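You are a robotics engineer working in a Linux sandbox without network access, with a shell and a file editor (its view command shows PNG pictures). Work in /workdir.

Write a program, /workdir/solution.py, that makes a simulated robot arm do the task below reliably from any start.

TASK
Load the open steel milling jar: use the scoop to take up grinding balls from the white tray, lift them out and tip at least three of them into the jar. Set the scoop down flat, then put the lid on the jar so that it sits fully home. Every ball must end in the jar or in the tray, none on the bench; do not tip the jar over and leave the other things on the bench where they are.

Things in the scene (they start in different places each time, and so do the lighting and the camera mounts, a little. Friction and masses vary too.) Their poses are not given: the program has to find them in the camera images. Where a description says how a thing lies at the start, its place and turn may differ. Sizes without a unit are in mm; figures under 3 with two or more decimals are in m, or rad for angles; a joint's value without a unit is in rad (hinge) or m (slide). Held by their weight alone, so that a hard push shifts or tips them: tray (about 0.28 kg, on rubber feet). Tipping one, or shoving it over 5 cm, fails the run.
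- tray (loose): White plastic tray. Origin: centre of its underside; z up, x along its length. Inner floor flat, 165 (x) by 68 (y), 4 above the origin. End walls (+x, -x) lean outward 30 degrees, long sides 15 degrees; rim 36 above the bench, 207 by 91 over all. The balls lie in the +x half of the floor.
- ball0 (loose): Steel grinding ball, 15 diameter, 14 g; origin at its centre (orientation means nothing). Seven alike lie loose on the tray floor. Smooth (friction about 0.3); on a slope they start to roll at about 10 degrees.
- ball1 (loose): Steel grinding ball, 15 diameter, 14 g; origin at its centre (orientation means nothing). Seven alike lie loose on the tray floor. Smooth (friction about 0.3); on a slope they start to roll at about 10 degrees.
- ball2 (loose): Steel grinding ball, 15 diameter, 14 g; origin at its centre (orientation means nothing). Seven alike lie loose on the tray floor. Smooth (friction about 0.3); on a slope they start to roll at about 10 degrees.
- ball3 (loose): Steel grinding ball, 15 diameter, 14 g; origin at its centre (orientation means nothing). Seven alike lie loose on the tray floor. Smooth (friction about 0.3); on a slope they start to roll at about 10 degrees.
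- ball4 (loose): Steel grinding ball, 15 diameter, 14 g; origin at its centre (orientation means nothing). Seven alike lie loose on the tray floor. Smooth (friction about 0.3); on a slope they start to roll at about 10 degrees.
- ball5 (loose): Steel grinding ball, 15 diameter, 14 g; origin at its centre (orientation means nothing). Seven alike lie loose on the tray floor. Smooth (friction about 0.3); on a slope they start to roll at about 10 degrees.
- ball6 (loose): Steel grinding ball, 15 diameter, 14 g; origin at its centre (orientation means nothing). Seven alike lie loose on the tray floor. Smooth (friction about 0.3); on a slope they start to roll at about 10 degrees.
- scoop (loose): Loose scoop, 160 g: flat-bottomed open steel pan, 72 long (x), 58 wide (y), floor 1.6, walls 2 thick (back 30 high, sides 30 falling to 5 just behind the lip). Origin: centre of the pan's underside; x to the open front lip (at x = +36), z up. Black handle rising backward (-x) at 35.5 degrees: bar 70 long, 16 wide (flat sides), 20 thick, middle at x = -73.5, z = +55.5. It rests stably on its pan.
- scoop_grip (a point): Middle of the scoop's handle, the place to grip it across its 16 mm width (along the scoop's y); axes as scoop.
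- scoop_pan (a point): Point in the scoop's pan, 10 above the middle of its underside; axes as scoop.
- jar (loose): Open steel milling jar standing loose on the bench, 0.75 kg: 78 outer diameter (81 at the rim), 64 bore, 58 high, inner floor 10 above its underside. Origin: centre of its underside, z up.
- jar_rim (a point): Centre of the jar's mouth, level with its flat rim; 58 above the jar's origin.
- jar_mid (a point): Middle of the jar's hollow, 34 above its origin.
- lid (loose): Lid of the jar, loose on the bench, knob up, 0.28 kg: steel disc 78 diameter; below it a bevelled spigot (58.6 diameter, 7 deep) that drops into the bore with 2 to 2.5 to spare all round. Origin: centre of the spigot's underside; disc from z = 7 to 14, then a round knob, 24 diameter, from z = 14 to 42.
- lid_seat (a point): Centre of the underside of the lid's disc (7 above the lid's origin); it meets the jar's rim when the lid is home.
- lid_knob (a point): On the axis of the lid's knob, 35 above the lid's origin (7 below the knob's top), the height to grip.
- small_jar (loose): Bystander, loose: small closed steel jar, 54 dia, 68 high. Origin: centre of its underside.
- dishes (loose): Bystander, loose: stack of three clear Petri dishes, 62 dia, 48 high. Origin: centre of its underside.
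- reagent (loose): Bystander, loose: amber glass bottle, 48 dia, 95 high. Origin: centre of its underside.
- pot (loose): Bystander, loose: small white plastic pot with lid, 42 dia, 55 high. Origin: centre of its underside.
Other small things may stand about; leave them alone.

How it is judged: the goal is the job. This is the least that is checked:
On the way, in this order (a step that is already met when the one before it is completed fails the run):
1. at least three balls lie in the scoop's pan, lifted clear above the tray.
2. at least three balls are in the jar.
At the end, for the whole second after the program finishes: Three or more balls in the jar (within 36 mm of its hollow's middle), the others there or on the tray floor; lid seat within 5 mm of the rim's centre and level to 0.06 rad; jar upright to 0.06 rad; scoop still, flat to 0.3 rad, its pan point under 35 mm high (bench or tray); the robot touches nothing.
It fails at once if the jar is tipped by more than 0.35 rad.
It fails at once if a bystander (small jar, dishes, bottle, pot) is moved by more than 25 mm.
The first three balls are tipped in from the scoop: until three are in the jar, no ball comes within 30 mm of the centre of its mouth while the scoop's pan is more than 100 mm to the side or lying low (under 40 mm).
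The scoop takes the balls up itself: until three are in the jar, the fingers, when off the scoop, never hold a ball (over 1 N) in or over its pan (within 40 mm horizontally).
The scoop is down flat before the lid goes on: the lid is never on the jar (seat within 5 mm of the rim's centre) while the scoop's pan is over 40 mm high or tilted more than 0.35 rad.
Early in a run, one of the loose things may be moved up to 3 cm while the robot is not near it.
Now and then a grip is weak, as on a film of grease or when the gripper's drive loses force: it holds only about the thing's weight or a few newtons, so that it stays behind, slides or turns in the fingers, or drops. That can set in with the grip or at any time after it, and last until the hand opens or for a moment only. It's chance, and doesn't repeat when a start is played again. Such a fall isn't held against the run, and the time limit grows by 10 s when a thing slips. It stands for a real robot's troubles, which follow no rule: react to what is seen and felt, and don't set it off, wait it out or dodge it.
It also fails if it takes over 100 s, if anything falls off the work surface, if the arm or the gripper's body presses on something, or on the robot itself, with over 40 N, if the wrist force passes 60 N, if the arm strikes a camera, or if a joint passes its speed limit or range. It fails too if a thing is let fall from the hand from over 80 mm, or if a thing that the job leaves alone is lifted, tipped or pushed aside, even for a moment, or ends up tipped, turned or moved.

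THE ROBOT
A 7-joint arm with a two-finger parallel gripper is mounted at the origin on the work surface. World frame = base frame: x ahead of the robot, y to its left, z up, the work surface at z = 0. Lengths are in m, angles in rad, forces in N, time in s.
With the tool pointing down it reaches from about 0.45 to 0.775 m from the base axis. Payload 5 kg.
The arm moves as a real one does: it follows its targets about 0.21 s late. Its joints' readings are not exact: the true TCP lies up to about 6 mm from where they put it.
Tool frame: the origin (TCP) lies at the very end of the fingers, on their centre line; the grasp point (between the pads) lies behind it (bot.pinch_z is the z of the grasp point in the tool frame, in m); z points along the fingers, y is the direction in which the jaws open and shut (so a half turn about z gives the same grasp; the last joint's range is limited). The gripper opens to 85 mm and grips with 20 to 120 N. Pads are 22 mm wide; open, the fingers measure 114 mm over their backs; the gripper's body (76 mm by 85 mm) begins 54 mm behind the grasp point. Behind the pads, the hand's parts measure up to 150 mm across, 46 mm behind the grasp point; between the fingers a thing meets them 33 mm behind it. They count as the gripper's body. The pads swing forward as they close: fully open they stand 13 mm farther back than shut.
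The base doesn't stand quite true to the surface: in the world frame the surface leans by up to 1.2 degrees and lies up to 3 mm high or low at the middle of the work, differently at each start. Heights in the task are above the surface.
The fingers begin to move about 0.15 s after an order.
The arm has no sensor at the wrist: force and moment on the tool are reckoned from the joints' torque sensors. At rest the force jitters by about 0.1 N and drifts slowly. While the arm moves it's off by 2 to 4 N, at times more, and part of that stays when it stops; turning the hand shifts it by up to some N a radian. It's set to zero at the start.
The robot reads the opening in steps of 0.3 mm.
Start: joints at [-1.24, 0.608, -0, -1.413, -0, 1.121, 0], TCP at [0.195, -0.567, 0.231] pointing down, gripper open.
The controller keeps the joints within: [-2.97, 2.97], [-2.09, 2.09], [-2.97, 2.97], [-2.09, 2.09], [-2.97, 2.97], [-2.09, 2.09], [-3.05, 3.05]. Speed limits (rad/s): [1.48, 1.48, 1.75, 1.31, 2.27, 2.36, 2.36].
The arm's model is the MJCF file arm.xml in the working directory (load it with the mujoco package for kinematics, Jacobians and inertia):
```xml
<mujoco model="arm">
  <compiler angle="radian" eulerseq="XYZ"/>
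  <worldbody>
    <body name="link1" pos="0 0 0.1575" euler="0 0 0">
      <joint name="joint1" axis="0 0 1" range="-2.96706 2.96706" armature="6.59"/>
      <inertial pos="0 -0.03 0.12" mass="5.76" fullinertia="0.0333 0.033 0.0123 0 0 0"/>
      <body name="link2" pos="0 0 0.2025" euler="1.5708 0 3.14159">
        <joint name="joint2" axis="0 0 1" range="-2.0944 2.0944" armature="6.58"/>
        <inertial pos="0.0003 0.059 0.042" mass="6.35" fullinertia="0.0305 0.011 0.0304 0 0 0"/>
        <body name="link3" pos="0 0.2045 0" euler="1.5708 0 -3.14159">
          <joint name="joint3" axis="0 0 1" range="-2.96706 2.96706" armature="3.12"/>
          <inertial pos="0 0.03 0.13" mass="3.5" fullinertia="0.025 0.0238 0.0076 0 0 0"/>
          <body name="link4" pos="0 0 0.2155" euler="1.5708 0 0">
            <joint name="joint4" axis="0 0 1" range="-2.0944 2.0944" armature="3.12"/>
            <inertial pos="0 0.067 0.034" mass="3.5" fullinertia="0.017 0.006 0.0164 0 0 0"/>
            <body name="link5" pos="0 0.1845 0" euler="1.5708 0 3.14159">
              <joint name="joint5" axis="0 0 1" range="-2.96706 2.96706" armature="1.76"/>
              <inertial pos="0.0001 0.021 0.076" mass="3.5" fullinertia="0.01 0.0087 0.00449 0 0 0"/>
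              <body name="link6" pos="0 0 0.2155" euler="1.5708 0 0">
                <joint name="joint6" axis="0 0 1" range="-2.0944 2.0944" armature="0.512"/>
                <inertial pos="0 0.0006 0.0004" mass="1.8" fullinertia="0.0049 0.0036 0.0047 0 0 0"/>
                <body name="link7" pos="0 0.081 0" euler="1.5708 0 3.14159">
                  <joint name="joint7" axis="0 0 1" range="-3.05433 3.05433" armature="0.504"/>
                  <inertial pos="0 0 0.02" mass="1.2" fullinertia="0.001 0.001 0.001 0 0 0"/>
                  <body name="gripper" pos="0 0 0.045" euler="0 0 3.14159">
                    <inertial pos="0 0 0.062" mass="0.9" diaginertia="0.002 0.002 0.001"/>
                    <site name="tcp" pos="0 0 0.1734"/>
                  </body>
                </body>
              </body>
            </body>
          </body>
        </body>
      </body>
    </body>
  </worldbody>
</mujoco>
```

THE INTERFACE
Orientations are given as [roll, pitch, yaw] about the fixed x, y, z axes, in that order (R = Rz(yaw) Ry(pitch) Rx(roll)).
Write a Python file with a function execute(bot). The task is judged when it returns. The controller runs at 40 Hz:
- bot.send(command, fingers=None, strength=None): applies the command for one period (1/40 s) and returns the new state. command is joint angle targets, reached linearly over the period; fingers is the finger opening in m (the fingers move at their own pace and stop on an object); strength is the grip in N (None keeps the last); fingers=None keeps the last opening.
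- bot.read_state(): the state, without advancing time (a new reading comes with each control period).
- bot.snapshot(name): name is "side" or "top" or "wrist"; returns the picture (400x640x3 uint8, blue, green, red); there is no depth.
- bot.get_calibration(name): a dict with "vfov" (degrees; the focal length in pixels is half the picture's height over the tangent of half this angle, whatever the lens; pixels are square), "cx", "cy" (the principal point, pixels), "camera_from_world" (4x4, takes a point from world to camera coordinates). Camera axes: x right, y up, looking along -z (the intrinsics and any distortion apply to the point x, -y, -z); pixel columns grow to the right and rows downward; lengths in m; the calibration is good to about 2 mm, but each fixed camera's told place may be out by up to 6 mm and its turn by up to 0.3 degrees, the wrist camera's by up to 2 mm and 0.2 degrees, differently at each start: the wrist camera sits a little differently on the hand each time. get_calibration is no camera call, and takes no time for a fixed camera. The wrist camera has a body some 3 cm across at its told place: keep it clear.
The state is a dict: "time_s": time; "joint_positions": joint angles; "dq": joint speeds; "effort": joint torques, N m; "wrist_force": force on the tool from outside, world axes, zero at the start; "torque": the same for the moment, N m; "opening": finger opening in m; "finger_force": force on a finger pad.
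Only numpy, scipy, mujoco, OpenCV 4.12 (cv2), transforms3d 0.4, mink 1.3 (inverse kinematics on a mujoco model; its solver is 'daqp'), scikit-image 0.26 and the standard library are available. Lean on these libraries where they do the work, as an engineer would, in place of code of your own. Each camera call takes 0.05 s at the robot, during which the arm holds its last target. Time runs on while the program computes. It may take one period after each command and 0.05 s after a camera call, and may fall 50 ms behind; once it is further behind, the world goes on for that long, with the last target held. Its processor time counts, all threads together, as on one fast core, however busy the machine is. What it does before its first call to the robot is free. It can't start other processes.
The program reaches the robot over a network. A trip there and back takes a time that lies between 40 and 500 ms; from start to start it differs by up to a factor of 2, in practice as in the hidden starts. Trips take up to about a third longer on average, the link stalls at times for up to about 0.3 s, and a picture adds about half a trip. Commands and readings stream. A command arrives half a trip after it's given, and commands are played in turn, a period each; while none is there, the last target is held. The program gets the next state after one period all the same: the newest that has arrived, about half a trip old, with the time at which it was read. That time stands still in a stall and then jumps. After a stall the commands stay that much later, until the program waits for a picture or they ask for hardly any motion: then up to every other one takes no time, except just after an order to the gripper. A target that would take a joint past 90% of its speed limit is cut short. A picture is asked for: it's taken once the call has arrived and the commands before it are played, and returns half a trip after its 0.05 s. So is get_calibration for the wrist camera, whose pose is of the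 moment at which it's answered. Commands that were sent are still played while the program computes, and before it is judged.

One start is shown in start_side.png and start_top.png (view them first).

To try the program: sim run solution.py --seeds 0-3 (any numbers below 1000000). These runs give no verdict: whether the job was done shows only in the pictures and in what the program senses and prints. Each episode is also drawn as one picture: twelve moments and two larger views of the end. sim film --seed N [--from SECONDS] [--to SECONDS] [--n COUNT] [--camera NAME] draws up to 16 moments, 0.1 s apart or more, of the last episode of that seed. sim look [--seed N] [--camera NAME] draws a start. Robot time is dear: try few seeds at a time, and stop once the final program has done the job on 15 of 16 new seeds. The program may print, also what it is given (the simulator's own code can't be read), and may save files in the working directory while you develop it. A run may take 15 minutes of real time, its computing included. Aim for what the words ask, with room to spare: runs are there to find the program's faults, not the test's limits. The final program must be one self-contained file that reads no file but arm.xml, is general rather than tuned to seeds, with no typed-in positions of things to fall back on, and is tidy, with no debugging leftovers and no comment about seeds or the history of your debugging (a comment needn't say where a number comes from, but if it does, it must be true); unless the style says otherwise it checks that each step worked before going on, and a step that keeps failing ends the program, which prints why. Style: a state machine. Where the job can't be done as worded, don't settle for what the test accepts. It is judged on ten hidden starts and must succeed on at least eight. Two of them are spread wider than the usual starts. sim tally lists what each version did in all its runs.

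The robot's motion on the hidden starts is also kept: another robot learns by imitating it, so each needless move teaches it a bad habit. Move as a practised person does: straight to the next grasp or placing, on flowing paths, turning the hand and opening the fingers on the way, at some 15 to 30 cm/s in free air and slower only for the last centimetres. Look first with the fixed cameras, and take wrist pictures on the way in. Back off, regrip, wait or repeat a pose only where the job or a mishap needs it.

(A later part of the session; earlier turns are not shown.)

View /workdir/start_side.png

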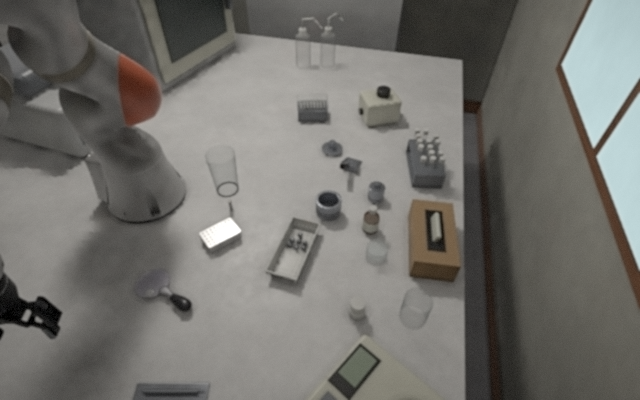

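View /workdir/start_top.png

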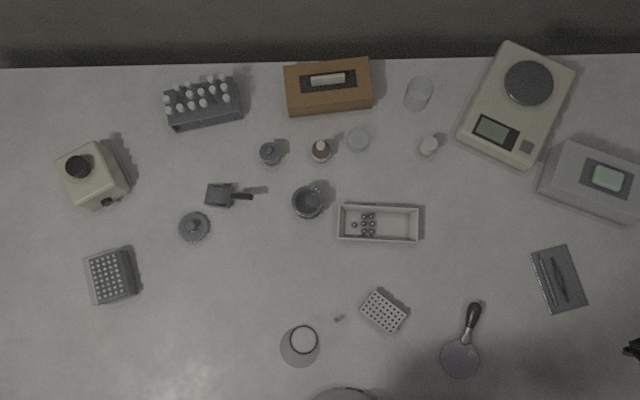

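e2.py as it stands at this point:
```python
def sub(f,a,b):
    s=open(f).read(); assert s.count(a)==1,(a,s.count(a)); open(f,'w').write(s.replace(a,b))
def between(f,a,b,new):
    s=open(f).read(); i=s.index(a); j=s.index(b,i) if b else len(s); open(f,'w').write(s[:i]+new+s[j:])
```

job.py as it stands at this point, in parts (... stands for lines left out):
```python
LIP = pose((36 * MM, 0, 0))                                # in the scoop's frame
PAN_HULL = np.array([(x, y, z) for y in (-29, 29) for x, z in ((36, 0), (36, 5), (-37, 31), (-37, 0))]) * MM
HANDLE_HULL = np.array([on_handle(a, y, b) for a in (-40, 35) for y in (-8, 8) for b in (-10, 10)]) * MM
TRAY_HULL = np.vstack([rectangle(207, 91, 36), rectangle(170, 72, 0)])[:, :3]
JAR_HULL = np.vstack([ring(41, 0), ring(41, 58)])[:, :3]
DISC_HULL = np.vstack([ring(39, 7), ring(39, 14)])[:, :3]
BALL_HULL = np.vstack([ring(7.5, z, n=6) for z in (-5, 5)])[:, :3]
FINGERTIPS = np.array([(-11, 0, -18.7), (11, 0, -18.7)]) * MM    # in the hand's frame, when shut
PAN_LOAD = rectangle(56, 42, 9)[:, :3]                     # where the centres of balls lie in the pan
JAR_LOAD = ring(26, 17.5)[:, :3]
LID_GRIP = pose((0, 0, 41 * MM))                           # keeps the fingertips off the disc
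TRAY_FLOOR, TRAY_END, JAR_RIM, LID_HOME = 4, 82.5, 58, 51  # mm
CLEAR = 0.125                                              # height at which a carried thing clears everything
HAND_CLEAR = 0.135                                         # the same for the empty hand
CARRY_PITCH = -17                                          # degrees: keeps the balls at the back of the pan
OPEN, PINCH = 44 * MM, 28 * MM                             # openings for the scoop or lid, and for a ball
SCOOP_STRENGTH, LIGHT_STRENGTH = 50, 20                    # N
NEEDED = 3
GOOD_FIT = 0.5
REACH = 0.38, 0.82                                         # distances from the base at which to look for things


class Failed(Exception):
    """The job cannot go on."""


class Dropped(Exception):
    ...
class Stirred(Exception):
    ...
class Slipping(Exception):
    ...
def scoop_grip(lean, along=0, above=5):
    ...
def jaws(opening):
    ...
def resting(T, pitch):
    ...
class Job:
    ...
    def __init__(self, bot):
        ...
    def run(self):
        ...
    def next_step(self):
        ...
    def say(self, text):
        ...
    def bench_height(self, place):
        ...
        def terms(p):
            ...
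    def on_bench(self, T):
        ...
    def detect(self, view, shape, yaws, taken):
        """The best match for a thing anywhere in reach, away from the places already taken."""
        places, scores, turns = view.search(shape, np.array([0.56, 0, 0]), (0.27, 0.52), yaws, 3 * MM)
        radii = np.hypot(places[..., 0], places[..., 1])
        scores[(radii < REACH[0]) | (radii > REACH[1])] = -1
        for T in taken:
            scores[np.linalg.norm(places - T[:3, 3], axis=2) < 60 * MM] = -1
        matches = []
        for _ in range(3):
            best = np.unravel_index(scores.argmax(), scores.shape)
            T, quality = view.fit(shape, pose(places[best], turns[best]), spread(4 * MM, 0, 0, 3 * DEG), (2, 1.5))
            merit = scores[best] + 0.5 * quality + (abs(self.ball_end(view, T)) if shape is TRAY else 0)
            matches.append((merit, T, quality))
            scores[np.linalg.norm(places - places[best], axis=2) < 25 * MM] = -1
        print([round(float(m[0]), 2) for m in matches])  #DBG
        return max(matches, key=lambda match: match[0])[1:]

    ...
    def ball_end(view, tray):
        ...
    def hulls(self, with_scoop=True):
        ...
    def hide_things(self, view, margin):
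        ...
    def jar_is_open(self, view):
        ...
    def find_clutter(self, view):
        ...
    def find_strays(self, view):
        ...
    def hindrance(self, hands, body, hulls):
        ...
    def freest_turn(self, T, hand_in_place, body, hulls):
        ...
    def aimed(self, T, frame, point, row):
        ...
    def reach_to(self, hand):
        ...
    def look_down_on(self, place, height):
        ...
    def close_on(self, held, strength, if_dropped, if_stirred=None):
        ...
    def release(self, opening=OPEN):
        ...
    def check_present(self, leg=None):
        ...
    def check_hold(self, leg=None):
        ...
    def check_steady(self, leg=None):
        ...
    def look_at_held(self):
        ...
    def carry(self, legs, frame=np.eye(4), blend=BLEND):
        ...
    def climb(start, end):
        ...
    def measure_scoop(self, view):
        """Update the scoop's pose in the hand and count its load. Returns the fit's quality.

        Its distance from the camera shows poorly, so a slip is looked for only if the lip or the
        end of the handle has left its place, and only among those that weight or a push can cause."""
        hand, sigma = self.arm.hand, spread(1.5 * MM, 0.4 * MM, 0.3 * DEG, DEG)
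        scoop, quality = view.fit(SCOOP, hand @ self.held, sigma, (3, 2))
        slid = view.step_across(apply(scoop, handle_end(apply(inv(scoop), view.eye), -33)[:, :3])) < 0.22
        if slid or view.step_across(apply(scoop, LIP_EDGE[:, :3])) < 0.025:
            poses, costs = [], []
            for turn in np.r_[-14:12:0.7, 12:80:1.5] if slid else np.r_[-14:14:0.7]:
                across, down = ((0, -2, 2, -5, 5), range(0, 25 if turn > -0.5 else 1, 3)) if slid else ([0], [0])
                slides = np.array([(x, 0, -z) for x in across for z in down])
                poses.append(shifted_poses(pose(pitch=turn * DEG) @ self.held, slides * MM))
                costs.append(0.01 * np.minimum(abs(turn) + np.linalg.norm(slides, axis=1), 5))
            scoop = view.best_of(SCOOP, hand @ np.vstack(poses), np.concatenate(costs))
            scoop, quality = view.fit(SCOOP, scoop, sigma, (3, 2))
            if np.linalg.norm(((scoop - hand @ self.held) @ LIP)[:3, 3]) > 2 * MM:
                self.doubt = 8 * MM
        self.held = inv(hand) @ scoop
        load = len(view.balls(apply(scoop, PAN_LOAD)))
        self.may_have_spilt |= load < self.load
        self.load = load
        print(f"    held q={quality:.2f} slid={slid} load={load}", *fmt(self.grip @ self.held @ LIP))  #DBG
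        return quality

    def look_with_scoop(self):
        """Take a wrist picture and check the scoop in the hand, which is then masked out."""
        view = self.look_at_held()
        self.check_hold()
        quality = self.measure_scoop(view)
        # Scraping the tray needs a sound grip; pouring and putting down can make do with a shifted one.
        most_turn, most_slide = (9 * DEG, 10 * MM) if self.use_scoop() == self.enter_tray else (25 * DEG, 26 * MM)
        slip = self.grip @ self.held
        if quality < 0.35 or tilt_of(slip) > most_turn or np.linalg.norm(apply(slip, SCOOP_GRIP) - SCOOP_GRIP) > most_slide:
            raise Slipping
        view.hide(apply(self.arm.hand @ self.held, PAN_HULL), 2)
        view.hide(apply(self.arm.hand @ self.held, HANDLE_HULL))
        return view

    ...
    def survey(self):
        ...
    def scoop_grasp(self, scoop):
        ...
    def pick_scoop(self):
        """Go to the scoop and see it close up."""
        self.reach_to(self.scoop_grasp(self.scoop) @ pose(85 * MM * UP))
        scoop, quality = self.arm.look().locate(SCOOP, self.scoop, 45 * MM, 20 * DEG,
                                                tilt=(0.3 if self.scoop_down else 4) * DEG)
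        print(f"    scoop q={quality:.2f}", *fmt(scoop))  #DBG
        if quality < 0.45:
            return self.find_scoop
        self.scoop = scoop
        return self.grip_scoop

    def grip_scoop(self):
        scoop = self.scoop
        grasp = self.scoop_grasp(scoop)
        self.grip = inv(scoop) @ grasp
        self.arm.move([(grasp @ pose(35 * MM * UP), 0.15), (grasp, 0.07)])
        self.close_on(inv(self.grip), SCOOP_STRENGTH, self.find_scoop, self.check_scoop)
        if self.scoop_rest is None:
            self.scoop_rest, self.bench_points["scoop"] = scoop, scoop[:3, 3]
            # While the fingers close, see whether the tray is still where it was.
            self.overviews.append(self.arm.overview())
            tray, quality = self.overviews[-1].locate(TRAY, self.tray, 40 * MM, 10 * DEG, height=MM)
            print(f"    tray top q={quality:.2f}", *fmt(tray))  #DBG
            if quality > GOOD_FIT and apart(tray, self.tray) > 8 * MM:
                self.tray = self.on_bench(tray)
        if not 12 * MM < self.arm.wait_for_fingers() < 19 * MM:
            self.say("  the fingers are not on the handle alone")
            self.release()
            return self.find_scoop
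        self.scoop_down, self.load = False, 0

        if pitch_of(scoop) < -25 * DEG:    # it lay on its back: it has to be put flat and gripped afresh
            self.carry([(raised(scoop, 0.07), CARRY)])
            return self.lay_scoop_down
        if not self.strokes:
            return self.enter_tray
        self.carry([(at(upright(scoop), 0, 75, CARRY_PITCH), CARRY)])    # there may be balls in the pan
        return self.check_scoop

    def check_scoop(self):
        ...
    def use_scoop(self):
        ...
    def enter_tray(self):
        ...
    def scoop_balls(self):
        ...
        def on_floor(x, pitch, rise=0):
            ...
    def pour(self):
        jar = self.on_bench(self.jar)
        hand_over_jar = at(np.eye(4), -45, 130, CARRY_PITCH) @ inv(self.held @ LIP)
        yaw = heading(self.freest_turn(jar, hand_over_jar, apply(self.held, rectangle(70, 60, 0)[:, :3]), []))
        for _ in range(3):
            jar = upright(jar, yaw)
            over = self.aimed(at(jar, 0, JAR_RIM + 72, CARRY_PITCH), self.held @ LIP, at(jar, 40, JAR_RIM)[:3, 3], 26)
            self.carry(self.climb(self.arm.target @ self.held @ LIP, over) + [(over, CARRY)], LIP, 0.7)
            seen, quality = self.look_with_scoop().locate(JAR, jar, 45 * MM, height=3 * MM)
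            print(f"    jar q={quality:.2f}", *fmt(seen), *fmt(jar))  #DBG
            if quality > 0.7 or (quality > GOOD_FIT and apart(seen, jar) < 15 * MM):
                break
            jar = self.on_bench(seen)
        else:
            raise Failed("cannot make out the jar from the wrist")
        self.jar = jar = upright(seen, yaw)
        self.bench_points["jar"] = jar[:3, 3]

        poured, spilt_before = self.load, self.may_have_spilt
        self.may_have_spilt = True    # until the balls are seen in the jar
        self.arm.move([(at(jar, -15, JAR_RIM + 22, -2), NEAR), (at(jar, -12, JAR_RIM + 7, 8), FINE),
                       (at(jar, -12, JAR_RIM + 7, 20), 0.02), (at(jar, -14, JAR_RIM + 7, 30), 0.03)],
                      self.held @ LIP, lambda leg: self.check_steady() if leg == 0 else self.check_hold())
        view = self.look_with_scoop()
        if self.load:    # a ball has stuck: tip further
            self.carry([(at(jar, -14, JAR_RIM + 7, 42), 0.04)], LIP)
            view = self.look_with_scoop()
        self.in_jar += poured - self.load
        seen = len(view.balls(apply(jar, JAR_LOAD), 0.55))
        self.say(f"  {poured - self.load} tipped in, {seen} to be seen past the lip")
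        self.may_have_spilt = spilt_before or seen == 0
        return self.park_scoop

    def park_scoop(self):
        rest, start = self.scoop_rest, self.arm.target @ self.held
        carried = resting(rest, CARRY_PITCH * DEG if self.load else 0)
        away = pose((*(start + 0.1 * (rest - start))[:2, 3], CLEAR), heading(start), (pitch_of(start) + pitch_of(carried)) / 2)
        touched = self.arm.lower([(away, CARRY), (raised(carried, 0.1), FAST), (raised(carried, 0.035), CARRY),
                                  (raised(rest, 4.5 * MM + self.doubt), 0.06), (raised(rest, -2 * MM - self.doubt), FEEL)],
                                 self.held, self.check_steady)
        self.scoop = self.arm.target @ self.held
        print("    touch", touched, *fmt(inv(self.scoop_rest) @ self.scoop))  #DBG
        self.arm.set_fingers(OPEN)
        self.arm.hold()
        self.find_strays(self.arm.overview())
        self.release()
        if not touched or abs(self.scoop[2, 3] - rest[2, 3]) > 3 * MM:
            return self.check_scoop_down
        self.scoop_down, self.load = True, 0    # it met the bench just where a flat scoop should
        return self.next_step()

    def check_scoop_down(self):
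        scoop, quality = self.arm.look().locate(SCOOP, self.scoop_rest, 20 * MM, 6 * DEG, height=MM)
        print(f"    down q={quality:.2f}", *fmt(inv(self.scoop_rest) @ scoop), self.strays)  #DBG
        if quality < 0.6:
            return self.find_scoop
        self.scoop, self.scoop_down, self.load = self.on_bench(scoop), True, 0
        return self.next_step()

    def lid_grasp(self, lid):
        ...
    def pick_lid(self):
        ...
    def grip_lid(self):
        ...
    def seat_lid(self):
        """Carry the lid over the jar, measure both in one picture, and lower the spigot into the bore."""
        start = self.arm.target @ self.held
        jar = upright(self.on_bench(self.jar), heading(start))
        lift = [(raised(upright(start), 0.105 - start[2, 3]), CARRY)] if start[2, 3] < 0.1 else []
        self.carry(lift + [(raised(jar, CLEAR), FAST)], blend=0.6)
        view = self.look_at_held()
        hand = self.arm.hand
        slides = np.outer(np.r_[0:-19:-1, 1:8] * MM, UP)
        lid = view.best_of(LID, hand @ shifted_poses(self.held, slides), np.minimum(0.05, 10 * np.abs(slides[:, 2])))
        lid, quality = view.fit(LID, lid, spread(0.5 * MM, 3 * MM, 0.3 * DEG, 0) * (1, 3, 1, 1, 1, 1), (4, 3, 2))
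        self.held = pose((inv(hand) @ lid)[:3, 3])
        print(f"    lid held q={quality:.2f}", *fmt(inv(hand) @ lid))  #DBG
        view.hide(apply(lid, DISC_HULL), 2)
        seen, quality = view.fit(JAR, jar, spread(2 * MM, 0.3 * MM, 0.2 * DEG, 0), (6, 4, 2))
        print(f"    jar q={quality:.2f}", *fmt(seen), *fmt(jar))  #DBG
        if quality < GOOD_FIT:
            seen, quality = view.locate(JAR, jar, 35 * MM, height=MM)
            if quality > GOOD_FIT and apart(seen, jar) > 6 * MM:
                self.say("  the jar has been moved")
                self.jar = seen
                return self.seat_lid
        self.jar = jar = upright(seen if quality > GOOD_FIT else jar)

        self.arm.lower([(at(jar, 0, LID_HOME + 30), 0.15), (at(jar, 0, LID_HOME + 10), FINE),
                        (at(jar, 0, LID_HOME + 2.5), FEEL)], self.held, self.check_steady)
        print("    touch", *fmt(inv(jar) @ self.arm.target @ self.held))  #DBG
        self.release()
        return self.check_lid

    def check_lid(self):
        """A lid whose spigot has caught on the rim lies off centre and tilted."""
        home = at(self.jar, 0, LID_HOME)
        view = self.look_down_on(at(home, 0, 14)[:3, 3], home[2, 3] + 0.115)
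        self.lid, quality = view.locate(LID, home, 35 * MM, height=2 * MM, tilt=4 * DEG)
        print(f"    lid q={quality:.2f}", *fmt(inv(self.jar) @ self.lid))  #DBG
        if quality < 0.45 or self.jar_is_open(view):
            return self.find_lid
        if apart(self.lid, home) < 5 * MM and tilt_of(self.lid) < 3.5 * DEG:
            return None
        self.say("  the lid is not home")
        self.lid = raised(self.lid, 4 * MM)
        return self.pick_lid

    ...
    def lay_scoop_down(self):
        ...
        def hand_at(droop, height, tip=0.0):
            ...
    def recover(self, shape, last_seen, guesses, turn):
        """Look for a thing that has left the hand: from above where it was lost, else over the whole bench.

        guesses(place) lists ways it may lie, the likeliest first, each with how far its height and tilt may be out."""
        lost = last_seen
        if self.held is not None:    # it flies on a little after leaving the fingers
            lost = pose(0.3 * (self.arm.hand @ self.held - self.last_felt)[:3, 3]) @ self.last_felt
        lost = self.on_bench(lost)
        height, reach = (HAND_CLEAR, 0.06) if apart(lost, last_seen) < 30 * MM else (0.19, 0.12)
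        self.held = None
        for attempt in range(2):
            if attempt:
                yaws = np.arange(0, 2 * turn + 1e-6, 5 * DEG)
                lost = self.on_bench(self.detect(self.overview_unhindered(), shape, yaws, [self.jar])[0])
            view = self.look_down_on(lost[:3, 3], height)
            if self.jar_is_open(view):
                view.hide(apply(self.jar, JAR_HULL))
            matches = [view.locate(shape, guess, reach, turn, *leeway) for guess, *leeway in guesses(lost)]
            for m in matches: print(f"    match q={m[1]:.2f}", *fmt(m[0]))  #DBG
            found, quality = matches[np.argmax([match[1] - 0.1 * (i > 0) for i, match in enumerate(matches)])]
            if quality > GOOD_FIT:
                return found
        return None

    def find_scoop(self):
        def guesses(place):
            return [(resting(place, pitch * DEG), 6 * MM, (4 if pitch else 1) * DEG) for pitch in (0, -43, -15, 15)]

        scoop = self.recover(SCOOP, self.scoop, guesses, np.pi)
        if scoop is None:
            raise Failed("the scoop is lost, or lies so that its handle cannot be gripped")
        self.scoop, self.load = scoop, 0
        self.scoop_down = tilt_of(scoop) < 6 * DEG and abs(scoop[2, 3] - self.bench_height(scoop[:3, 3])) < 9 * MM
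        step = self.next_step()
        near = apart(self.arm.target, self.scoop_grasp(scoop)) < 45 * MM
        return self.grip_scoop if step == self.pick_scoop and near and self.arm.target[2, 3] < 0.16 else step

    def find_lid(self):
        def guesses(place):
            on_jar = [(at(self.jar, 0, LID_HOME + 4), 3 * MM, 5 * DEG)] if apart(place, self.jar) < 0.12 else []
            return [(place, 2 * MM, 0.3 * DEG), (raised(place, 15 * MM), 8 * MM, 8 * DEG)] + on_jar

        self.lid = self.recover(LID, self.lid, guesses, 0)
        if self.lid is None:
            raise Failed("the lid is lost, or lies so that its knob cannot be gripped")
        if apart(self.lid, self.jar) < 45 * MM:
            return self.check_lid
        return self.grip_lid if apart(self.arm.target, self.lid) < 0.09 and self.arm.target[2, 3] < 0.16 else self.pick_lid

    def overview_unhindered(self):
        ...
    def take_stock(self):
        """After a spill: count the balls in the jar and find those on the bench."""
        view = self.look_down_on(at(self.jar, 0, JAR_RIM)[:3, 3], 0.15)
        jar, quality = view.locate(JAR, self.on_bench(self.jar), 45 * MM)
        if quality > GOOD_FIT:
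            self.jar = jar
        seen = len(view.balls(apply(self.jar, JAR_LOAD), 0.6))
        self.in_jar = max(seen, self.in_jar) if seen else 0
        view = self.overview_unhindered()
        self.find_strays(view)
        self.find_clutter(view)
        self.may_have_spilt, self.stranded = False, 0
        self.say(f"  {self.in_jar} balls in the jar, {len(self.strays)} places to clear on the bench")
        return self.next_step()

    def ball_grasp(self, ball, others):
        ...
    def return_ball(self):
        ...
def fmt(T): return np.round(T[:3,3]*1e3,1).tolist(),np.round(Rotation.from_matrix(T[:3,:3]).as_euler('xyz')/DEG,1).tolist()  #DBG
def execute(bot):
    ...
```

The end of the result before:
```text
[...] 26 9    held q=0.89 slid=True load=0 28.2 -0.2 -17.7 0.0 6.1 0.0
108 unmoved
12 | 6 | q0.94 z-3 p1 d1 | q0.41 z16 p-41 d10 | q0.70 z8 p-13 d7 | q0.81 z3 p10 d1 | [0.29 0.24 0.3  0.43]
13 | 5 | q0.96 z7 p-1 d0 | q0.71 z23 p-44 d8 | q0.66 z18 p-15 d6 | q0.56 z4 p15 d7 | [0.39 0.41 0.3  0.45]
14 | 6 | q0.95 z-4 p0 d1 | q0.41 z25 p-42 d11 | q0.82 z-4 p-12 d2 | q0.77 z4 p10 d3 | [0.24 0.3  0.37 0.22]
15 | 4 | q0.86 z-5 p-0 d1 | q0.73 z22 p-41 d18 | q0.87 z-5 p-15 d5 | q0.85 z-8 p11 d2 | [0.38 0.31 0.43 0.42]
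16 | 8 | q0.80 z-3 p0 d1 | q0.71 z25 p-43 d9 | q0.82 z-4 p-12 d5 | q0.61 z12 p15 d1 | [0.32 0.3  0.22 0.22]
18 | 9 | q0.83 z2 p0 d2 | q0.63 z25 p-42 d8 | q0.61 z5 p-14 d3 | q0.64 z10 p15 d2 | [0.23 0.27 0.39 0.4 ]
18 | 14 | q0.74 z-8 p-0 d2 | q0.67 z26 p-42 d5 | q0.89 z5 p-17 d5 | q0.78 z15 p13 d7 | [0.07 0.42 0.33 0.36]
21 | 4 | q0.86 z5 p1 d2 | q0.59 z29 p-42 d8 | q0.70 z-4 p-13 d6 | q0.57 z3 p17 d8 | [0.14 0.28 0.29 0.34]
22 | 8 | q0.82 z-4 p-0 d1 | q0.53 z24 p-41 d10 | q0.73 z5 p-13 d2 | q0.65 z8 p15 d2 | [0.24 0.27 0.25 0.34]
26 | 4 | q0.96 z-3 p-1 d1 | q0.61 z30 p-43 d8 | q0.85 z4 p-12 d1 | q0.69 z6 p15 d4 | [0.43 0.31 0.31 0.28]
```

```bash
cd /workdir && python - <<'EOF'
from e2 import *
sub('job.py',"""count its load. Returns the fit's quality.
""","""count its load. Returns whether it was found.
""")
sub('job.py','''        scoop, quality = view.fit(SCOOP, hand @ self.held, sigma, (3, 2))
''','''        scoop, found = view.fit(SCOOP, hand @ self.held, sigma, (3, 2))[0], True
''')
sub('job.py','''            scoop, quality = view.fit(SCOOP, scoop, sigma, (3, 2))
''','''            scoop, quality = view.fit(SCOOP, scoop, sigma, (3, 2))
            found = quality > 0.45
''')
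sub('job.py','''held q={quality:.2f} slid={slid} load={load}", *fmt(self.grip @ self.held @ LIP))  #DBG
        return quality''','''held {found} slid={slid} load={load}", *fmt(self.grip @ self.held @ LIP))  #DBG
        return found''')
sub('job.py','        quality = self.measure_scoop(view)\n','        found = self.measure_scoop(view)\n')
sub('job.py','if quality < 0.35 or tilt_of(slip)','if not found or tilt_of(slip)')
sub('job.py','''*fmt(scoop))  #DBG
        if quality < 0.45:''','''*fmt(scoop))  #DBG
        if quality < 0.6:''')
sub('job.py','''            if quality > GOOD_FIT:
                return found''','''            if quality > 0.58:
                return found''')
sub('job.py','if quality > 0.7 or (quality > GOOD_FIT and apart(seen, jar) < 15 * MM):','if quality > 0.65 or (quality > 0.4 and apart(seen, jar) < 15 * MM):')
EOF
cat vis.py arm.py job.py > build.py
for v in "a 0.0055,0" "b 0,0.008"; do set -- $v; sed "s/^        self.arm.lower(\[(at(jar, 0, LID_HOME + 30)/        if not hasattr(self,'once'): self.once=1; jar=jar@pose(($2,0))\n&/" build.py > build_$1.py; sed "s/build.py/build_$1.py/g" dev.py > dev_$1.py; done
(sim run dev_a.py --seeds 21 > out_a.txt & sim run dev_b.py --seeds 22 > out_b.txt; wait); cat out_a.txt out_b.txt | grep -v "^    \["
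```

```text
seed 21: ran (37.63 s, 1.42 s of it while the program computed)
  peaks (forces smoothed over 0.04 s; joint_speed as a share of its limit): {'wrist_N': 13.27, 'joint_speed': 0.49}
  printed:
      0.1 s  survey
        tray 0.88 [573.3, -202.3, 0.0] [0.0, 0.0, 78.2]
        jar 0.96 [432.7, -17.4, 0.0] [0.0, 0.0, -0.0]
        scoop 0.96 [630.2, 303.5, 0.0] [0.0, 0.0, 78.3]
        lid 0.84 [441.9, 400.9, 0.0] [0.0, 0.0, 0.0]
      0.4 s  pick scoop
        scoop q=0.81 [621.9, 302.1, -1.4] [-0.0, -0.1, 79.1]
      5.5 s  grip scoop
        tray top q=0.81 [573.2, -202.3, -0.0] [0.0, -0.0, 78.2]
      7.6 s  enter tray
        held True slid=False load=0 [35.7, 0.3, -0.2] [0.0, 0.1, 0.1]
        tray q=0.83 [569.9, -199.9, 2.7] [0.0, -0.0, 78.6]
        touch [-6.0, 0.0, 5.9] [0.0, 5.0, -0.0]
     13.2 s  scoop balls
        held True slid=False load=5 [35.6, 0.2, -0.4] [0.0, 0.2, 0.2]
     16.8 s    5 balls in the pan
     16.8 s  pour
        held True slid=False load=5 [35.4, 0.0, -0.7] [-0.0, 0.3, 0.3]
        jar q=0.87 [430.0, -15.7, 3.6] [0.0, -0.0, 78.6] [432.7, -17.4, 1.6] [0.0, 0.0, 78.6]
        held True slid=False load=0 [35.1, 0.1, -0.8] [0.0, 0.4, 0.3]
     22.1 s    5 tipped in, 4 to be seen past the lip
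     22.1 s  park scoop
        touch True [-0.0, 0.0, 2.2] [0.0, -0.0, -0.0]
        strays []
     26.0 s  pick lid
        lid q=0.82 [452.7, 395.2, -0.6] [-0.1, 0.1, 0.0] [441.9, 400.9, -0.6] [0.0, 0.0, 0.0]
     28.2 s  grip lid
     30.1 s  seat lid
        lid held q=0.92 [0.0, 0.1, -39.7] [0.0, 0.0, -0.0]
        jar q=0.85 [427.3, -17.3, 2.9] [-0.0, -0.0, 78.8] [430.0, -15.7, 2.9] [0.0, 0.0, 78.8]
        touch [-0.0, 0.1, 59.1] [0.0, 0.0, -0.0]
     34.7 s  check lid
        lid q=0.91 [0.1, -0.5, 51.7] [-0.2, 0.9, -0.0]
     36.2 s  done: 5 balls in the jar, lid home
    saved 27
seed 21 drawn, picture: /workdir/pics/film_33_21.png
1 run
seed 22: ran (44.07 s, 1.08 s of it while the program computed)
  peaks (forces smoothed over 0.04 s; joint_speed as a share of its limit): {'wrist_N': 28.1, 'joint_speed': 0.49}
  printed:
      0.1 s  survey
        tray 0.82 [468.8, -167.5, 0.0] [0.0, 0.0, 94.1]
        jar 1.00 [560.6, 119.7, 0.0] [0.0, 0.0, -0.0]
        scoop 0.84 [603.3, 300.9, 0.0] [0.0, 0.0, 86.2]
        lid 0.88 [475.8, 251.9, 0.0] [0.0, 0.0, -0.0]
      0.4 s  pick scoop
        scoop q=0.92 [590.1, 323.1, -4.5] [0.0, -0.2, 87.9]
      5.4 s  grip scoop
        tray top q=0.81 [468.7, -167.6, -0.1] [0.0, -0.0, 94.2]
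      7.7 s  enter tray
        held True slid=False load=0 [36.3, 0.4, -0.0] [0.0, 0.1, 0.6]
        tray q=0.83 [472.4, -160.2, 0.0] [0.0, -0.0, 94.9]
        touch [-6.0, -0.0, 3.2] [-0.0, 5.0, -0.0]
     13.6 s  scoop balls
        held True slid=False load=5 [36.4, -0.2, 0.0] [0.0, 0.0, 0.1]
     17.2 s    5 balls in the pan
     17.2 s  pour
        held True slid=False load=5 [36.5, -0.7, -0.1] [-0.0, 0.1, -0.0]
        jar q=0.84 [561.3, 129.9, -2.6] [-0.0, -0.0, 94.2] [560.6, 119.7, -3.2] [0.0, 0.0, 94.2]
        held True slid=False load=0 [35.7, -0.1, -0.5] [-0.0, 0.3, 0.3]
     22.6 s    5 tipped in, 3 to be seen past the lip
     22.6 s  park scoop
        touch True [0.0, -0.0, 0.7] [0.0, -0.0, -0.0]
        strays []
     26.1 s  pick lid
        lid q=0.87 [474.1, 256.1, -3.7] [-0.1, 0.0, -0.0] [475.8, 251.9, -3.6] [0.0, 0.0, -0.0]
     27.9 s  grip lid
     29.9 s  seat lid
        lid held q=0.97 [-0.2, -0.1, -38.9] [0.0, 0.0, -0.0]
        jar q=0.82 [559.6, 127.9, -3.0] [-0.0, -0.0, 87.6] [561.3, 129.9, -3.0] [0.0, 0.0, 87.6]
        touch [-0.0, -0.0, 59.4] [0.0, 0.0, -0.0]
     33.6 s  check lid
        lid q=0.72 [-0.3, 9.0, 51.7] [1.0, 1.6, -0.0]
     35.1 s    the lid is not home
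     35.1 s  pick lid
        lid q=0.70 [550.6, 127.9, 51.7] [2.1, 3.9, 87.6] [550.6, 128.0, 52.6] [1.0, 1.6, 87.6]
     36.2 s  grip lid
     38.2 s  seat lid
        lid held q=0.61 [-0.2, 1.0, -35.8] [-0.0, -0.0, 0.0]
        jar q=0.78 [559.0, 127.4, -3.0] [-0.0, -0.0, 87.6] [559.6, 127.9, -3.0] [0.0, 0.0, 87.6]
        touch [0.0, 0.1, 60.2] [0.0, -0.0, 0.0]
     41.1 s  check lid
        lid q=0.91 [-0.9, -0.2, 50.6] [-0.8, 0.7, -0.0]
     42.6 s  done: 5 balls in the jar, lid home
    saved 28
seed 22 drawn, picture: /workdir/pics/film_34_22.png
1 run
```

```bash
cd /workdir && python - <<'EOF'
from e2 import *
sub('job.py','apart(self.lid, home) < 5 * MM and tilt_of(self.lid) < 3.5 * DEG','apart(self.lid, home) < 4.5 * MM and tilt_of(self.lid) < 4 * DEG')
sub('job.py','''        self.arm.move([(grasp @ pose(35 * MM * UP), 0.15), (grasp, 0.07)])
''','''        above = apply(inv(grasp), self.arm.target[:3, 3])[2] > 35 * MM
        self.arm.move(([(grasp @ pose(35 * MM * UP), 0.15)] if above else []) + [(grasp, 0.07)])
''')
sub('job.py','''        self.scoop, self.scoop_down, self.load = self.on_bench(scoop), True, 0
        return self.next_step()
''','''        self.scoop, self.scoop_down, self.load = scoop, True, 0
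        return self.after_seeing_scoop()

    def after_seeing_scoop(self):
        """The next step. If that is to take the scoop and the hand is over it, no second look is needed."""
        step = self.next_step()
        near = apart(self.arm.target, self.scoop_grasp(self.scoop)) < 45 * MM and self.arm.target[2, 3] < 0.16
        return self.grip_scoop if step == self.pick_scoop and near else step
''')
between('job.py','''        step = self.next_step()
        near = apart(self.arm.target, self.scoop_grasp(scoop))''','    def find_lid','''        return self.after_seeing_scoop()

''')
sub('job.py','''            self.release()
            return self.find_scoop

        rest =''','''            self.release()
            return self.check_scoop_down if apart(scoop, self.scoop_rest) < 15 * MM else self.find_scoop

        rest =''')
sub('job.py','REACH = 0.38, 0.82 ','REACH = 0.34, 0.84 ')
sub('job.py','np.array([0.56, 0, 0]), (0.27, 0.52)','np.array([0.54, 0, 0]), (0.29, 0.57)')
EOF
cat vis.py arm.py job.py > build.py; cat t_top.py; python t_top.py | tail -70
```

```text
import pickle,sys,time
from vis import *
cal=pickle.load(open('data/p0_0.pkl','rb'))['top'][1]
out=[]
for s in range(60):
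    im=cv2.imread(f'looks/top_{s}.png');t=time.process_time();v=View(im,cal);r=[];big=cv2.resize(im,None,fx=2,fy=2)
    taken=[]
    for n,o,yaws,rad in(('tray',TRAY,np.arange(0,180,3)*DEG,.08),('jar',JAR,[0],.06),('scoop',SCOOP,np.arange(0,360,5)*DEG,.06),('lid',LID,[0],.05)):
        g,sc,yw=v.search(o,np.array([.58,0,0]),(.25,.5),yaws,.003)
        R=np.hypot(g[...,0],g[...,1]);sc[(R<.38)|(R>.85)]=-1
        for p,rr in taken: sc[np.linalg.norm(g-p,axis=2)<rr]=-1
        i=np.unravel_index(sc.argmax(),sc.shape);T=pose(g[i],yw[i]);taken.append((g[i],rad))
        sec=sc[np.linalg.norm(g-g[i],axis=2)>.035].max()
        r.append(f'{n} {g[i][0]:.2f} {g[i][1]:5.2f} {yw[i]/DEG:3.0f} {sc[i]:.2f}/{sec:.2f}'+('!!' if sec>.75*sc[i] else '  '))
        for p in v.project(apply(T,o.outline(apply(inv(T),v.eye))[:,:3])): cv2.circle(big,tuple(np.round(p*2+.5).astype(int)),1,(0,0,255),-1)
    print(s,*r,round(time.process_time()-t,2));out.append(cv2.resize(big[180:680,240:1040],None,fx=.4,fy=.4,interpolation=cv2.INTER_AREA))
cv2.imwrite('m.png',np.vstack([np.hstack(out[i*6:i*6+6]) for i in range(10)]))
0 tray 0.51 -0.25  75 0.57/0.33   jar 0.61  0.05   0 1.49/0.81   scoop 0.61  0.31  85 1.55/1.02   lid 0.45  0.24   0 0.93/0.72!! 0.72
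1 tray 0.48 -0.27 102 0.50/0.28   jar 0.65  0.16   0 1.54/1.00   scoop 0.46  0.32  80 1.55/0.97   lid 0.58  0.31   0 1.07/0.72   0.9
2 tray 0.61 -0.17  75 0.46/0.41!! jar 0.52  0.10   0 1.27/0.70   scoop 0.63  0.31 100 1.24/1.00!! lid 0.36  0.38   0 0.79/0.56   0.97
3 tray 0.57 -0.16  90 0.48/0.35   jar 0.58  0.13   0 1.48/0.59   scoop 0.50  0.29  70 1.49/0.78   lid 0.68  0.21   0 1.04/0.58   1.0
4 tray 0.63 -0.24  78 0.41/0.33!! jar 0.45  0.03   0 1.29/0.92   scoop 0.48  0.28  90 1.57/0.93   lid 0.60  0.23   0 1.02/0.57   0.97
5 tray 0.53 -0.03  84 0.50/0.40!! jar 0.70  0.17   0 1.46/0.76   scoop 0.62  0.29  75 1.62/0.99   lid 0.49  0.40   0 0.99/0.71   0.93
6 tray 0.45 -0.20  84 0.38/0.33!! jar 0.46 -0.01   0 1.29/0.82   scoop 0.61  0.31  85 1.45/0.85   lid 0.37  0.26   0 0.98/0.70   1.0
7 tray 0.51 -0.26  81 0.49/0.37!! jar 0.51 -0.04   0 1.54/0.90   scoop 0.49  0.29  80 1.54/0.89   lid 0.59  0.37   0 0.98/0.55   0.97
8 tray 0.45 -0.24  96 0.41/0.37!! jar 0.45  0.10   0 1.32/0.95   scoop 0.62  0.29  80 1.49/1.01   lid 0.52  0.31   0 0.85/0.70!! 1.01
9 tray 0.44 -0.27  99 0.44/0.31   jar 0.60  0.11   0 1.45/0.81   scoop 0.61  0.30  95 1.48/0.90   lid 0.42  0.34   0 1.03/0.65   0.96
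10 tray 0.65 -0.23  78 0.49/0.25   jar 0.61  0.08   0 1.37/0.92   scoop 0.66  0.30  80 1.45/1.04   lid 0.46  0.41   0 0.91/0.63   1.02
11 tray 0.58 -0.19  78 0.36/0.28!! jar 0.46 -0.04   0 1.29/0.89   scoop 0.49  0.27  80 1.51/0.96   lid 0.62  0.24   0 0.99/0.60   1.0
12 tray 0.51 -0.07  81 0.46/0.43!! jar 0.70 -0.02   0 1.46/0.57   scoop 0.48  0.30  95 1.46/0.87   lid 0.63  0.26   0 1.00/0.55   1.1
13 tray 0.57 -0.12  84 0.43/0.26   jar 0.50  0.14   0 1.21/0.62   scoop 0.63  0.28  90 1.44/0.75   lid 0.51  0.27   0 1.09/0.55   0.93
14 tray 0.69 -0.08  99 0.43/0.36!! jar 0.56 -0.03   0 1.43/0.80   scoop 0.50  0.29  95 1.51/0.93   lid 0.62  0.30   0 0.96/0.63   1.0
15 tray 0.48 -0.23  75 0.50/0.32   jar 0.68  0.02   0 1.13/0.60   scoop 0.62  0.26  95 1.18/0.82   lid 0.57  0.42   0 0.72/0.49   1.01
16 tray 0.56 -0.28  87 0.55/0.31   jar 0.56  0.03   0 1.39/0.97   scoop 0.47  0.29 100 1.60/0.86   lid 0.57  0.32   0 1.06/0.59   0.95
17 tray 0.43 -0.27  84 0.48/0.30   jar 0.52 -0.05   0 1.28/0.72   scoop 0.63  0.26 105 1.47/0.76   lid 0.50  0.31   0 0.85/0.56   1.01
18 tray 0.50 -0.24  75 0.40/0.27   jar 0.57  0.07   0 1.46/1.09   scoop 0.65  0.29 100 1.54/0.81   lid 0.43  0.24   0 1.04/0.57   1.33
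19 tray 0.52 -0.26  78 0.47/0.45!! jar 0.58 -0.02   0 1.34/0.76   scoop 0.60  0.31  75 1.47/0.85   lid 0.47  0.24   0 0.91/0.61   0.94
20 tray 0.48 -0.13  93 0.39/0.31!! jar 0.66  0.10   0 1.36/0.82   scoop 0.62  0.31  85 1.53/0.86   lid 0.47  0.27   0 0.92/0.57   0.95
21 tray 0.56 -0.20  78 0.44/0.42!! jar 0.42 -0.02   0 1.38/0.88   scoop 0.62  0.30  75 1.38/0.99   lid 0.42  0.41   0 0.93/0.56   0.94
22 tray 0.48 -0.19  93 0.50/0.36   jar 0.57  0.10   0 1.46/0.69   scoop 0.61  0.28  85 1.56/0.88   lid 0.48  0.23   0 0.91/0.60   0.94
23 tray 0.62 -0.24  78 0.46/0.34   jar 0.62  0.10   0 1.38/0.70   scoop 0.65  0.30 100 1.51/0.92   lid 0.47  0.26   0 0.92/0.60   0.91
24 tray 0.55 -0.26  90 0.54/0.33   jar 0.51  0.01   0 1.36/0.72   scoop 0.62  0.28  90 1.43/0.94   lid 0.43  0.36   0 1.11/0.58   1.38
25 tray 0.56 -0.27  87 0.50/0.38   jar 0.56  0.03   0 1.38/0.65   scoop 0.63  0.30 100 1.41/0.82   lid 0.42  0.24   0 0.92/0.53   0.77
26 tray 0.46 -0.08  96 0.40/0.26   jar 0.54  0.07   0 1.43/0.98   scoop 0.50  0.29  85 1.52/0.84   lid 0.62  0.36   0 1.05/0.59   0.78
27 tray 0.53 -0.16  84 0.49/0.35   jar 0.49  0.04   0 1.44/0.81   scoop 0.53  0.27  80 1.52/0.90   lid 0.65  0.34   0 0.94/0.62   0.73
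28 tray 0.55 -0.04  75 0.49/0.42!! jar 0.67  0.14   0 1.46/0.66   scoop 0.48  0.31 105 1.49/0.92   lid 0.58  0.21   0 1.02/0.60   0.89
29 tray 0.61 -0.07  84 0.56/0.37   jar 0.50  0.00   0 1.44/0.63   scoop 0.47  0.27  90 1.49/0.79   lid 0.54  0.17   0 0.98/0.53   0.78
30 tray 0.43 -0.20  93 0.57/0.40   jar 0.51  0.06   0 1.05/0.64   scoop 0.60  0.28  85 1.16/0.88!! lid 0.49  0.24   0 0.68/0.54!! 0.8
31 tray 0.61 -0.18  90 0.44/0.43!! jar 0.68  0.12   0 1.32/0.74   scoop 0.48  0.33  95 1.45/1.01   lid 0.64  0.26   0 0.80/0.60!! 0.73
32 tray 0.60 -0.22  87 0.47/0.33   jar 0.68  0.02   0 1.11/0.72   scoop 0.48  0.30  95 1.14/0.81   lid 0.59  0.39   0 0.68/0.59!! 0.85
33 tray 0.51 -0.26  81 0.64/0.35   jar 0.53  0.12   0 1.38/0.98   scoop 0.50  0.32 100 1.56/0.83   lid 0.63  0.29   0 1.09/0.66   1.0
34 tray 0.46 -0.19  93 0.43/0.34!! jar 0.58 -0.04   0 1.34/0.75   scoop 0.49  0.28  85 1.41/0.79   lid 0.61  0.17   0 0.96/0.47   0.97
35 tray 0.59 -0.22 102 0.44/0.28   jar 0.51  0.04   0 1.33/0.89   scoop 0.46  0.28  80 1.43/0.78   lid 0.55  0.18   0 0.98/0.61   0.96
36 tray 0.61 -0.11  87 0.45/0.34!! jar 0.44 -0.03   0 1.42/0.80   scoop 0.48  0.31  95 1.47/1.10!! lid 0.56  0.19   0 0.92/0.60   1.0
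37 tray 0.59 -0.28  96 0.50/0.30   jar 0.51 -0.03   0 1.47/0.87   scoop 0.60  0.24 100 1.60/0.91   lid 0.41  0.36   0 1.06/0.66   0.94
38 tray 0.44 -0.21  93 0.49/0.40!! jar 0.65  0.07   0 1.49/0.94   scoop 0.50  0.28  80 1.55/0.86   lid 0.65  0.20   0 1.01/0.55   0.95
39 tray 0.45 -0.21  84 0.48/0.33   jar 0.59  0.17   0 1.33/0.76   scoop 0.47  0.31  85 1.53/0.96   lid 0.57  0.42   0 0.95/0.66   0.97
40 tray 0.63 -0.27  78 0.42/0.33!! jar 0.51  0.14   0 1.39/0.73   scoop 0.60  0.26  90 1.57/0.93   lid 0.51  0.34   0 0.90/0.57   1.01
41 tray 0.53 -0.19  99 0.55/0.29   jar 0.66  0.14   0 1.26/0.97!! scoop 0.49  0.29  75 1.53/0.80   lid 0.55  0.43   0 1.06/0.54   1.05
42 tray 0.62 -0.16  93 0.54/0.38   jar 0.44 -0.01   0 1.39/0.72   scoop 0.64  0.30 100 1.48/1.10   lid 0.49  0.35   0 1.10/0.56   1.06
43 tray 0.62 -0.25  99 0.57/0.37   jar 0.52  0.11   0 1.43/0.89   scoop 0.62  0.29  90 1.60/0.90   lid 0.36  0.39   0 0.93/0.67   0.99
44 tray 0.56 -0.20 105 0.49/0.31   jar 0.45  0.05   0 1.25/0.60   scoop 0.62  0.28  75 1.30/0.96   lid 0.52  0.40   0 1.02/0.44   0.99
45 tray 0.49 -0.29  99 0.49/0.28   jar 0.51  0.10   0 1.48/0.94   scoop 0.64  0.28  75 1.52/0.85   lid 0.47  0.25   0 0.92/0.62   1.04
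46 tray 0.48 -0.14  93 0.38/0.30!! jar 0.67  0.11   0 1.44/1.15!! scoop 0.64  0.31 105 1.49/0.79   lid 0.41  0.42   0 1.10/0.59   1.02
47 tray 0.67 -0.18  81 0.53/0.32   jar 0.61  0.06   0 1.38/0.58   scoop 0.62  0.30  85 1.50/0.89   lid 0.51  0.25   0 1.03/0.58   0.99
48 tray 0.44 -0.23  93 0.59/0.35   jar 0.69  0.15   0 1.45/0.60   scoop 0.49  0.29  75 1.29/0.88   lid 0.53  0.17   0 0.86/0.57   1.05
49 tray 0.62 -0.28  93 0.47/0.31   jar 0.63  0.11   0 1.32/0.64   scoop 0.48  0.28  95 1.32/0.78   lid 0.59  0.37   0 0.94/0.45   1.03
50 tray 0.48 -0.14 102 0.56/0.33   jar 0.56  0.07   0 1.16/0.76   scoop 0.63  0.31  75 1.22/0.86   lid 0.58  0.43   0 0.60/0.59!! 1.1
51 tray 0.44 -0.18  81 0.47/0.39!! jar 0.58 -0.05   0 1.51/1.09   scoop 0.48  0.30  85 1.49/0.97   lid 0.61  0.24   0 1.07/0.66   1.03
52 tray 0.63 -0.13  75 0.46/0.44!! jar 0.51  0.04   0 1.37/0.89   scoop 0.60  0.30  85 1.58/0.88   lid 0.48  0.34   0 0.93/0.69   1.12
53 tray 0.46 -0.16 102 0.47/0.29   jar 0.60  0.14   0 1.45/0.70   scoop 0.51  0.32 105 1.56/0.83   lid 0.67  0.29   0 0.99/0.75!! 1.06
54 tray 0.47 -0.11  93 0.39/0.25   jar 0.62  0.00   0 1.39/0.86   scoop 0.63  0.27  90 1.44/0.71   lid 0.39  0.29   0 0.97/0.60   0.98
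55 tray 0.59 -0.19  81 0.39/0.27   jar 0.58  0.00   0 1.16/0.83   scoop 0.63  0.30  90 1.25/0.99!! lid 0.51  0.43   0 0.74/0.68!! 1.0
56 tray 0.61 -0.20  96 0.41/0.32!! jar 0.68  0.07   0 1.53/0.96   scoop 0.49  0.32  90 1.57/0.88   lid 0.65  0.29   0 1.05/0.55   1.01
57 tray 0.60 -0.30  87 0.45/0.31   jar 0.55 -0.05   0 1.47/0.88   scoop 0.49  0.30 100 1.59/0.89   lid 0.58  0.20   0 0.97/0.67   1.0
58 tray 0.41 -0.24  81 0.38/0.25   jar 0.67 -0.05   0 1.34/0.90   scoop 0.60  0.26  75 1.46/0.77   lid 0.37  0.39   0 1.00/0.64   1.03
59 tray 0.48 -0.25  84 0.46/0.38!! jar 0.51  0.06   0 1.47/0.68   scoop 0.51  0.35 100 1.52/1.03   lid 0.68  0.19   0 0.92/0.55   0.97
```

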